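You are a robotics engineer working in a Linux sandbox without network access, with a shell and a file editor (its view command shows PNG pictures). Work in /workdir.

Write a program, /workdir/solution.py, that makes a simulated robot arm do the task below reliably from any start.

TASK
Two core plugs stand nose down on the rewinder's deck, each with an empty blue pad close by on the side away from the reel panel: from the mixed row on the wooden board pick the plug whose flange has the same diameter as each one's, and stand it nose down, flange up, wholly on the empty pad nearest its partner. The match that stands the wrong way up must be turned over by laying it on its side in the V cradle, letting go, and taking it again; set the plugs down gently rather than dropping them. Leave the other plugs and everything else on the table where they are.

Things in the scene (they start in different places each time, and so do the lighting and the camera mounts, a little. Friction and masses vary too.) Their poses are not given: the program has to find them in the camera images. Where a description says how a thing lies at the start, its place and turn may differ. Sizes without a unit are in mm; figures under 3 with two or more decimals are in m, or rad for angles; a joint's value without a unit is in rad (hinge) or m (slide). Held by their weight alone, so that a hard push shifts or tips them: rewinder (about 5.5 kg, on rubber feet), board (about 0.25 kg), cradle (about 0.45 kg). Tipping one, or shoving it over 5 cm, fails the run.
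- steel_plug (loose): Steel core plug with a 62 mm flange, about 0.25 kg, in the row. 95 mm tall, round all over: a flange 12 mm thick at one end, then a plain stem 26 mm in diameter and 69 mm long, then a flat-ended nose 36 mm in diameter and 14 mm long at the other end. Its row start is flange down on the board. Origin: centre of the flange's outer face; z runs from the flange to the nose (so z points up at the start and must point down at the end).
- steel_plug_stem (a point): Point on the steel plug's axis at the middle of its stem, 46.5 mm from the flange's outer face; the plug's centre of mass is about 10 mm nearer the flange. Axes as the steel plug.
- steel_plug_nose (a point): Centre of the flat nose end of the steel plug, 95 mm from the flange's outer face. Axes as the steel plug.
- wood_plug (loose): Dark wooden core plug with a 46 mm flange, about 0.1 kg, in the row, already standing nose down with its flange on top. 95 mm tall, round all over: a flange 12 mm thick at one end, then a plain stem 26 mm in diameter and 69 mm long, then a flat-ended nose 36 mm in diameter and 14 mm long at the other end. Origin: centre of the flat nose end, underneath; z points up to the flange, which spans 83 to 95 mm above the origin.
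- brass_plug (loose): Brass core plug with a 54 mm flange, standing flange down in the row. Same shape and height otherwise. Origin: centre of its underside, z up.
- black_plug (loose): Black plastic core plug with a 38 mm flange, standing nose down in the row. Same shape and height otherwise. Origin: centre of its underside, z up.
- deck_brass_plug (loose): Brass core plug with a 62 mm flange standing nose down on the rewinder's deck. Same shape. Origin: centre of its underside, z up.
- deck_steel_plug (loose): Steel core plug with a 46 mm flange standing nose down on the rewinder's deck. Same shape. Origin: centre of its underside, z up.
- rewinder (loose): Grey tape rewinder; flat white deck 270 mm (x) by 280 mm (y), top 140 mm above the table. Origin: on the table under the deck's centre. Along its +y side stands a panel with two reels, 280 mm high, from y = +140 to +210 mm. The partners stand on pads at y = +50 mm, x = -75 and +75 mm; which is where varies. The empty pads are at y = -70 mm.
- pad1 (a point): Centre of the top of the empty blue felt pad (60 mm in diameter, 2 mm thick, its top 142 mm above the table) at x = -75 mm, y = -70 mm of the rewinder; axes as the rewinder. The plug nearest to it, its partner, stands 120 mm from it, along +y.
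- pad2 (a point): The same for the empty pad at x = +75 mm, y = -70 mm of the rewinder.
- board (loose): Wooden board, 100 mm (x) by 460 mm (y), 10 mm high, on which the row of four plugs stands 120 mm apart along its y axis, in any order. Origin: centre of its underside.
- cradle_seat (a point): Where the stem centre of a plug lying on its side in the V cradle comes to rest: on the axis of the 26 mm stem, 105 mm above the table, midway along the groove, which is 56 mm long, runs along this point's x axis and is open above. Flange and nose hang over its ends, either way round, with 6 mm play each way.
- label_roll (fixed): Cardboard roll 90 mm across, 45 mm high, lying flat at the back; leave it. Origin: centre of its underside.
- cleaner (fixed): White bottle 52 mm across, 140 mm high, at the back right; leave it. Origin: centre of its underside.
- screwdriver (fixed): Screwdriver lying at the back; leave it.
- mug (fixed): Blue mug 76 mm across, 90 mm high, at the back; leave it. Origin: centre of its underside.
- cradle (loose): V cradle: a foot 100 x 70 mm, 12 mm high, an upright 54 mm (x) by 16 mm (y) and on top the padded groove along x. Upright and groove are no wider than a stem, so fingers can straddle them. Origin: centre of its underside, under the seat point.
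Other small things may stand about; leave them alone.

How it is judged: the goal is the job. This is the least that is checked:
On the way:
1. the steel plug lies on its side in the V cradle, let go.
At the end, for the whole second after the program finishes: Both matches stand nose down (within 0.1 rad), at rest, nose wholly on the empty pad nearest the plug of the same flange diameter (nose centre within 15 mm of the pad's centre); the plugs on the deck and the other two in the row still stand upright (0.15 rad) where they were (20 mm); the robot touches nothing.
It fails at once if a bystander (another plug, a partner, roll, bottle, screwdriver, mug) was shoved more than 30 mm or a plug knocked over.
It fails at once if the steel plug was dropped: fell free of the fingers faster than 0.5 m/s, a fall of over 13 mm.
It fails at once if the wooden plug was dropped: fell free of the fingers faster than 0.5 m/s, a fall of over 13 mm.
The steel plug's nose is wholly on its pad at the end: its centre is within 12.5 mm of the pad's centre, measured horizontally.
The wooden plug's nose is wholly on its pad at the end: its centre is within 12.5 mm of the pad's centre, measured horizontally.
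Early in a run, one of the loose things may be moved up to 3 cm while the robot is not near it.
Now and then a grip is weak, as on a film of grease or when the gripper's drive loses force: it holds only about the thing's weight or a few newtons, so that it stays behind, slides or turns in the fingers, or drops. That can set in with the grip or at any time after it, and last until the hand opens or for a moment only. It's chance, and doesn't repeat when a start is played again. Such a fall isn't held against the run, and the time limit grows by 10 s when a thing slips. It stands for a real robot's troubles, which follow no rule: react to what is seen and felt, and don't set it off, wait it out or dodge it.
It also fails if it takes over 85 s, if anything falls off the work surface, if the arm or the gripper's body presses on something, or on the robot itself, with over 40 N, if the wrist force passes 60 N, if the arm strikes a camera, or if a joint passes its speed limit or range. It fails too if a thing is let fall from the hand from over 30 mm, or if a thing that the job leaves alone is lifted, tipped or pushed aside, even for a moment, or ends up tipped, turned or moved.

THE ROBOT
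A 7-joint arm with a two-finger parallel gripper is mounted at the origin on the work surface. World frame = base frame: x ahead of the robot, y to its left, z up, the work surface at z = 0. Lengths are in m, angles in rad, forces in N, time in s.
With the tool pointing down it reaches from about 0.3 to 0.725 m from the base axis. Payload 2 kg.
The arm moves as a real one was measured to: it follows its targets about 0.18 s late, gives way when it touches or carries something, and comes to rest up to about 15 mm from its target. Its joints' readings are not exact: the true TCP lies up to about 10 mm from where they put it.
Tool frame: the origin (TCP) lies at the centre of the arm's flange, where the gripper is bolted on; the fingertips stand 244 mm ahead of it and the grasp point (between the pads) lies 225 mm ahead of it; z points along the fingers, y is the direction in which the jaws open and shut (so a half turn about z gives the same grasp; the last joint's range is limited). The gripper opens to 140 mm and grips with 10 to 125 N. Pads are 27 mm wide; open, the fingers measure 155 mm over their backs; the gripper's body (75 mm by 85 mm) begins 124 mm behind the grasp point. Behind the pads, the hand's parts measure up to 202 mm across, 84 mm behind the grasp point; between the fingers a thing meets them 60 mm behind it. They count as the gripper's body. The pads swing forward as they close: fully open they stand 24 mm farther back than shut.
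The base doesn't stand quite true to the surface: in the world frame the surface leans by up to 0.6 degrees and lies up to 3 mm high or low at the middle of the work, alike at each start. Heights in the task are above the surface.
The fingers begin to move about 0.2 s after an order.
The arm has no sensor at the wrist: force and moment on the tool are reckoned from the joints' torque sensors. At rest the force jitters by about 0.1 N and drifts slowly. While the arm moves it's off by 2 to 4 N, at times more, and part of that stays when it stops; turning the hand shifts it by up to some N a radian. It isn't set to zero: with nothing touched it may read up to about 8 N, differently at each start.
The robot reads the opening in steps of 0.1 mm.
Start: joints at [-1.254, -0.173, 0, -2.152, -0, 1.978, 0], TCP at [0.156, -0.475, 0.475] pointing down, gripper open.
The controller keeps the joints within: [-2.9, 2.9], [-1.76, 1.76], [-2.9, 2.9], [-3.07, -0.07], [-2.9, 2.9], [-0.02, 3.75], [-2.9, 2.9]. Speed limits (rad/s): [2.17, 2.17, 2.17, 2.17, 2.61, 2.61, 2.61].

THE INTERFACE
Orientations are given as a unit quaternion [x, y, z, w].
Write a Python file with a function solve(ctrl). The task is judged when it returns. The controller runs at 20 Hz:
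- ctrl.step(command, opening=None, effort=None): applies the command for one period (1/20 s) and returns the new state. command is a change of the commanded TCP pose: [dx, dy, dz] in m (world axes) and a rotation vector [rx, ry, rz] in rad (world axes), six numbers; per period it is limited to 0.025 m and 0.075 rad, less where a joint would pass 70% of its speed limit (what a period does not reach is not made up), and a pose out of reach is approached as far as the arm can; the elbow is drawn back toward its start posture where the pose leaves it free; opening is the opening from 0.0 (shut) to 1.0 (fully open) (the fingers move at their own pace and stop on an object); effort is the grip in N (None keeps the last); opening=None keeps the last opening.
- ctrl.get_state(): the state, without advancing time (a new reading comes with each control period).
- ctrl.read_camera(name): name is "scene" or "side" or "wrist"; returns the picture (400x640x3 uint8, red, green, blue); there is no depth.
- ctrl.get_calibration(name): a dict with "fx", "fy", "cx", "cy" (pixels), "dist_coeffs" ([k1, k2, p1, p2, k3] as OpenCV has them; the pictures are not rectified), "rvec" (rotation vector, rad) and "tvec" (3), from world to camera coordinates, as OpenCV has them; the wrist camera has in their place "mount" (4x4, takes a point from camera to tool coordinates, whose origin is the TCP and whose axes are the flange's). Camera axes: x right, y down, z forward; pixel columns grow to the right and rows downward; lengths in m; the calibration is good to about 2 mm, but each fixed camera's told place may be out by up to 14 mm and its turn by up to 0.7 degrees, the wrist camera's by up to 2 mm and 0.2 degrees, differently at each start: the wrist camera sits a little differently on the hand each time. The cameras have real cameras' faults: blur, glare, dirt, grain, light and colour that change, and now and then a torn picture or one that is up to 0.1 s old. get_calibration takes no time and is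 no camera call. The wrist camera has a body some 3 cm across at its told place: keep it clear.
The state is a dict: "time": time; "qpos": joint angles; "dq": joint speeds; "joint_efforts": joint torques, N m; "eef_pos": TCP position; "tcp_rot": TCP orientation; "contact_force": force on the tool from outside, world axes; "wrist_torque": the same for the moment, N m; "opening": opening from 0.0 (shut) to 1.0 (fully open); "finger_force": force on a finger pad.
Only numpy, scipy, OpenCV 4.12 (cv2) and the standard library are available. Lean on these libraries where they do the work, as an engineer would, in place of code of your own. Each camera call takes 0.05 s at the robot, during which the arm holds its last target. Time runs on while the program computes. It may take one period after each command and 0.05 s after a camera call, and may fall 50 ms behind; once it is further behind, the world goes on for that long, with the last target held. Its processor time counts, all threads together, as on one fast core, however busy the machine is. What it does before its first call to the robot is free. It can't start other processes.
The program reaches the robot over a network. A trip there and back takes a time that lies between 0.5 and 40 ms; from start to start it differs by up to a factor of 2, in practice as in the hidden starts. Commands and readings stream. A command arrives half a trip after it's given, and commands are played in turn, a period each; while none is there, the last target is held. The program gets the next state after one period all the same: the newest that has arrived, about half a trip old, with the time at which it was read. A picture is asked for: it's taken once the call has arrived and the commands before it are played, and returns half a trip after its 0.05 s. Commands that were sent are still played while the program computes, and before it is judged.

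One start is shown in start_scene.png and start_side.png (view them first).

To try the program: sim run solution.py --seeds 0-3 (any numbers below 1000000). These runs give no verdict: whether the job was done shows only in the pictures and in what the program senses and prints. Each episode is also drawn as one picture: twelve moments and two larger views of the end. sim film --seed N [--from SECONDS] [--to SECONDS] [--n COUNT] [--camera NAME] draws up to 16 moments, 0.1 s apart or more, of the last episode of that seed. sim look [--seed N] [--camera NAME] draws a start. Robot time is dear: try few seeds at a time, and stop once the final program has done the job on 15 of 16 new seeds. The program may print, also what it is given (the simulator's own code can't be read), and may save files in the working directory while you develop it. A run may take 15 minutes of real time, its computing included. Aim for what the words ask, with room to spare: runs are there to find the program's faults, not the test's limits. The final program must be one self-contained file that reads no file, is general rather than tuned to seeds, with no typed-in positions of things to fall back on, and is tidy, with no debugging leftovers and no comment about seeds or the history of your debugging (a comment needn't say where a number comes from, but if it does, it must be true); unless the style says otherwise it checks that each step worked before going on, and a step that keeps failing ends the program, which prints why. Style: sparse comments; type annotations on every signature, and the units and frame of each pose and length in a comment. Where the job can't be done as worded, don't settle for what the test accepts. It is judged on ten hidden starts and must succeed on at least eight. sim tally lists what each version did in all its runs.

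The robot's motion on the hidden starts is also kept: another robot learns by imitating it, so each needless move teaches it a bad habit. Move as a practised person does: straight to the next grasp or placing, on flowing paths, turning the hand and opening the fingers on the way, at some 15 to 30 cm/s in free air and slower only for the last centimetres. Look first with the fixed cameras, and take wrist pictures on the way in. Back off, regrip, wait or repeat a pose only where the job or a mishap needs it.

View /workdir/start_scene.png

View /workdir/start_side.png

```bash
cd /workdir; ls -la; sim --help; sim run --help; sim look --help; sim film --help; nproc; python3 -V
```

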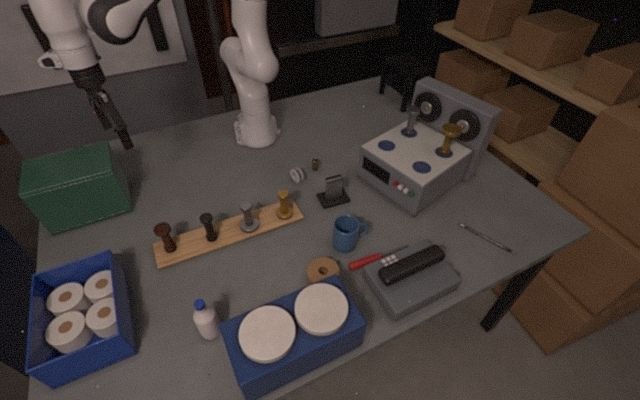

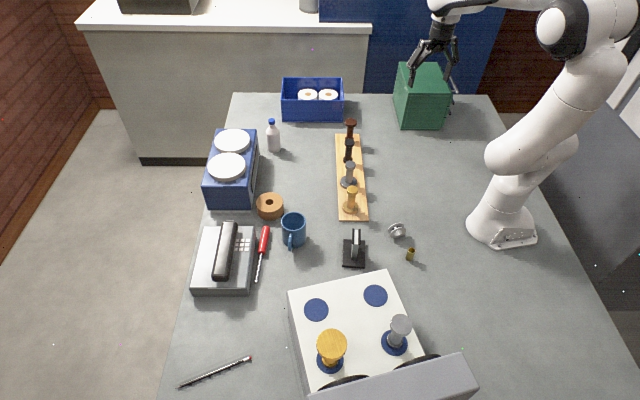

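```text
total 808
drwxr-xr-x  3 agent agent   4096 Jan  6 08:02 .
drwxr-xr-x 23 root  root    4096 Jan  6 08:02 ..
drwxr-xr-x  2 agent agent   4096 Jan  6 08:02 pics
-rw-r--r--  1 agent agent 430549 Jan  1  1970 start_scene.png
-rw-r--r--  1 agent agent 377810 Jan  1  1970 start_side.png
usage: sim [-h] {run,look,film,tally} ...

positional arguments:
  {run,look,film,tally}

options:
  -h, --help            show this help message and exit
usage: sim run [-h] [--seeds SEEDS] [--film] program

positional arguments:
  program

options:
  -h, --help     show this help message and exit
  --seeds SEEDS
  --film
usage: sim look [-h] [--seed SEED] [--camera CAMERA]

options:
  -h, --help       show this help message and exit
  --seed SEED
  --camera CAMERA
usage: sim film [-h] [--seed SEED] [--from START] [--to STOP] [--n N]
                [--camera CAMERA]

options:
  -h, --help       show this help message and exit
  --seed SEED
  --from START
  --to STOP
  --n N
  --camera CAMERA
4
Python 3.13.15
```

```bash
cd /workdir; mkdir -p d; cat > grab.py <<'E'
import numpy as np, cv2, pickle, time, os
def solve(ctrl):
    s=ctrl.get_state()
    d={'s':s}
    for n in ('scene','side','wrist'):
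        d[n]=[ctrl.read_camera(n) for _ in range(3)]
        d[n+'_c']=ctrl.get_calibration(n)
    k=len(os.listdir('/workdir/d'))
    print(k,s,{n:d[n+'_c'] for n in ('scene','side','wrist')})
    pickle.dump(d,open(f'/workdir/d/g{time.time():.3f}.pkl','wb'))
E
time sim run grab.py --seeds 0-1; ls d pics; sim tally
```

```text
seed 0: ran (1.97 s)
  peaks (forces smoothed over 0.04 s; joint_speed as a share of its limit): {'wrist_N': 0.07, 'joint_speed': 0.0}
  printed:
    1 {'time': 0.0, 'qpos': array([-1.25401203e+00, -1.74386410e-01,  3.94873549e-05, -2.15074694e+00,
            3.64835279e-08,  1.97805769e+00,  2.24644289e-05]), 'dq': array([-1.81943503e-03, -8.43900969e-04, -1.52274664e-03, -1.98640911e-04,
            9.34254347e-04,  2.55433272e-03, -4.85492415e-05]), 'joint_efforts': array([ -1.46853705, -27.46994071,  -1.62558875,  26.09922307,
             0.2728709 ,   3.3277864 ,   0.25043083]), 'eef_pos': array([ 0.15577632, -0.4751167 ,  0.47601015]), 'tcp_rot': array([ 8.09792298e-01, -5.86716043e-01,  6.85183419e-04,  5.00619585e-04]), 'contact_force': array([ 2.15674221,  2.40985927, -3.92581168]), 'wrist_torque': array([ 0.38843492, -0.165319  ,  0.11102812]), 'finger_force': 0.0, 'opening': 1.0} {'scene': {'fx': 358.1666666666667, 'fy': 358.00000000000006, 'cx': 320.3333333333333, 'cy': 199.83333333333334, 'dist_coeffs': array([-0.028 ,  0.0185,  0.    ,  0.    ,  0.    ]), 'rvec': array([ 2.07851114,  1.25400271, -0.50856943]), 'tvec': array([-0.25659606, -0.25691309,  1.51901148])}, 'side': {'fx': 380.1, 'fy': 380.1, 'cx': 319.6, 'cy': 202.3, 'dist_coeffs': array([0., 0., 0., 0., 0.]), 'rvec': array([ 0.03370134,  2.93259969, -1.09245983]), 'tvec': array([0.54275327, 0.04821268, 1.25174958])}, 'wrist': {'fx': 489.59, 'fy': 489.59, 'cx': 316.41, 'cy': 177.19, 'dist_coeffs': array([0., 0., 0., 0., 0.]), 'mount': array([[ 6.12979078e-04,  9.67742705e-01,  2.51939836e-01,
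            -8.43682418e-02],
           [-9.99997273e-01,  1.16092251e-03, -2.02626505e-03,
            -1.20557880e-02],
           [-2.25338585e-03, -2.51937907e-01,  9.67740778e-01,
             1.93824429e-02],
           [ 0.00000000e+00,  0.00000000e+00,  0.00000000e+00,
             1.00000000e+00]])}}
seed 1: ran (2.07 s)
  peaks (forces smoothed over 0.04 s; joint_speed as a share of its limit): {'wrist_N': 0.07, 'joint_speed': 0.0}
  printed:
    0 {'time': 0.0, 'qpos': array([-1.25399770e+00, -1.74373272e-01,  1.94956916e-05, -2.15076121e+00,
            4.08599186e-06,  1.97809561e+00, -5.87007434e-06]), 'dq': array([-0.00155294, -0.0001671 ,  0.00195419,  0.00137793,  0.00116301,
            0.00117102,  0.00047356]), 'joint_efforts': array([  0.67526984, -26.40356931,   0.53819047,  23.5171957 ,
             0.74400773,   2.22373464,   0.11598953]), 'eef_pos': array([ 0.15577458, -0.47512077,  0.47600016]), 'tcp_rot': array([ 8.09798565e-01, -5.86707384e-01,  6.91539578e-04,  5.00803932e-04]), 'contact_force': array([-0.12057944, -3.5347051 , -1.04570765]), 'wrist_torque': array([-0.00582101,  0.00120482, -0.01979154]), 'finger_force': 0.0, 'opening': 1.0} {'scene': {'fx': 358.1666666666667, 'fy': 358.00000000000006, 'cx': 320.3333333333333, 'cy': 199.83333333333334, 'dist_coeffs': array([-0.028 ,  0.0185,  0.    ,  0.    ,  0.    ]), 'rvec': array([ 2.12937676,  1.25672249, -0.4995818 ]), 'tvec': array([-0.27100658, -0.30493673,  1.48776657])}, 'side': {'fx': 380.1, 'fy': 380.1, 'cx': 319.6, 'cy': 202.3, 'dist_coeffs': array([0., 0., 0., 0., 0.]), 'rvec': array([ 0.10246688,  2.91192855, -1.10263076]), 'tvec': array([0.52512213, 0.04194643, 1.26251959])}, 'wrist': {'fx': 489.59, 'fy': 489.59, 'cx': 316.41, 'cy': 177.19, 'dist_coeffs': array([0., 0., 0., 0., 0.]), 'mount': array([[ 6.12979078e-04,  9.67742705e-01,  2.51939836e-01,
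            -8.43680997e-02],
           [-9.99997273e-01,  1.16092251e-03, -2.02626505e-03,
            -1.20570918e-02],
           [-2.25338585e-03, -2.51937907e-01,  9.67740778e-01,
             1.93844801e-02],
           [ 0.00000000e+00,  0.00000000e+00,  0.00000000e+00,
             1.00000000e+00]])}}
2 run
d:
g1799222608.605.pkl
g1799222609.466.pkl

pics:
version 1, grab.py: 2 runs, on seeds 0-1; peak wrist force 0 N, highest fall 0 mm, largest shift of a thing to be left alone 0 mm
The program as it stands hasn't run.

real	0m10.763s
user	0m0.034s
sys	0m0.016s
```

```bash
cd /workdir; ls pics; rm d/*; sim run grab.py --seeds 0-11 | grep -c ran; for s in 0 1; do sim look --seed $s; done; ls pics d; python3 -c "import matplotlib" ; cat > m.py <<'E'
import pickle,glob,cv2,numpy as np
D=[pickle.load(open(f,'rb')) for f in sorted(glob.glob('d/g*.pkl'))]
for n in ('scene','side','wrist'):
    ims=[d[n][0] for d in D]
    cv2.imwrite(f'pics/all_{n}.png',np.vstack([np.hstack(ims[i:i+3]) for i in range(0,12,3)])[...,::-1])
for d in D:
    for n in ('scene','side'):
        c=d[n+'_c'];R=cv2.Rodrigues(c['rvec'])[0];print(n,(-R.T@c['tvec']).round(3),end=' ')
    print(d['wrist_c']['mount'][:3,3])
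E
python3 m.py
```

```text
12
picture: /workdir/pics/look_1.png
picture: /workdir/pics/look_2.png
d:
g1799222624.064.pkl
g1799222624.169.pkl
g1799222630.212.pkl
g1799222630.994.pkl
g1799222634.449.pkl
g1799222635.395.pkl
g1799222640.563.pkl
g1799222641.337.pkl
g1799222645.429.pkl
g1799222646.976.pkl
g1799222649.757.pkl
g1799222650.085.pkl

pics:
look_1.png
look_2.png
scene [ 1.221 -0.359  0.905] side [0.565 0.769 0.976] [-0.08436824 -0.01205579  0.01938244]
scene [ 1.209 -0.335  0.898] side [0.582 0.766 0.973] [-0.0843681  -0.01205709  0.01938448]
scene [ 1.211 -0.324  0.893] side [0.582 0.787 0.973] [-0.08436891 -0.01205676  0.01938373]
scene [ 1.191 -0.326  0.892] side [0.569 0.781 0.982] [-0.08437113 -0.01205908  0.0193866 ]
scene [ 1.233 -0.336  0.894] side [0.558 0.774 0.971] [-0.08436713 -0.01205698  0.01938461]
scene [ 1.237 -0.332  0.898] side [0.567 0.764 0.996] [-0.08437126 -0.01205826  0.0193853 ]
scene [ 1.225 -0.324  0.909] side [0.563 0.8   0.969] [-0.08436809 -0.01205692  0.01938421]
scene [ 1.194 -0.346  0.875] side [0.556 0.768 0.975] [-0.0843663  -0.01205782  0.01938616]
scene [ 1.225 -0.315  0.894] side [0.588 0.782 0.977] [-0.08437089 -0.01205923  0.0193869 ]
scene [ 1.187 -0.334  0.905] side [0.556 0.792 0.972] [-0.08437087 -0.01205816  0.01938527]
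scene [ 1.232 -0.338  0.881] side [0.575 0.799 0.974] [-0.08436877 -0.01205653  0.01938341]
scene [ 1.202 -0.341  0.907] side [0.585 0.754 0.989] [-0.08436947 -0.01205968  0.01938803]
Traceback (most recent call last):
  File "<string>", line 1, in <module>
    import matplotlib
ModuleNotFoundError: No module named 'matplotlib'
```

View /workdir/pics/all_scene.png

View /workdir/pics/all_side.png

View /workdir/pics/all_wrist.png

View /workdir/pics/look_1.png

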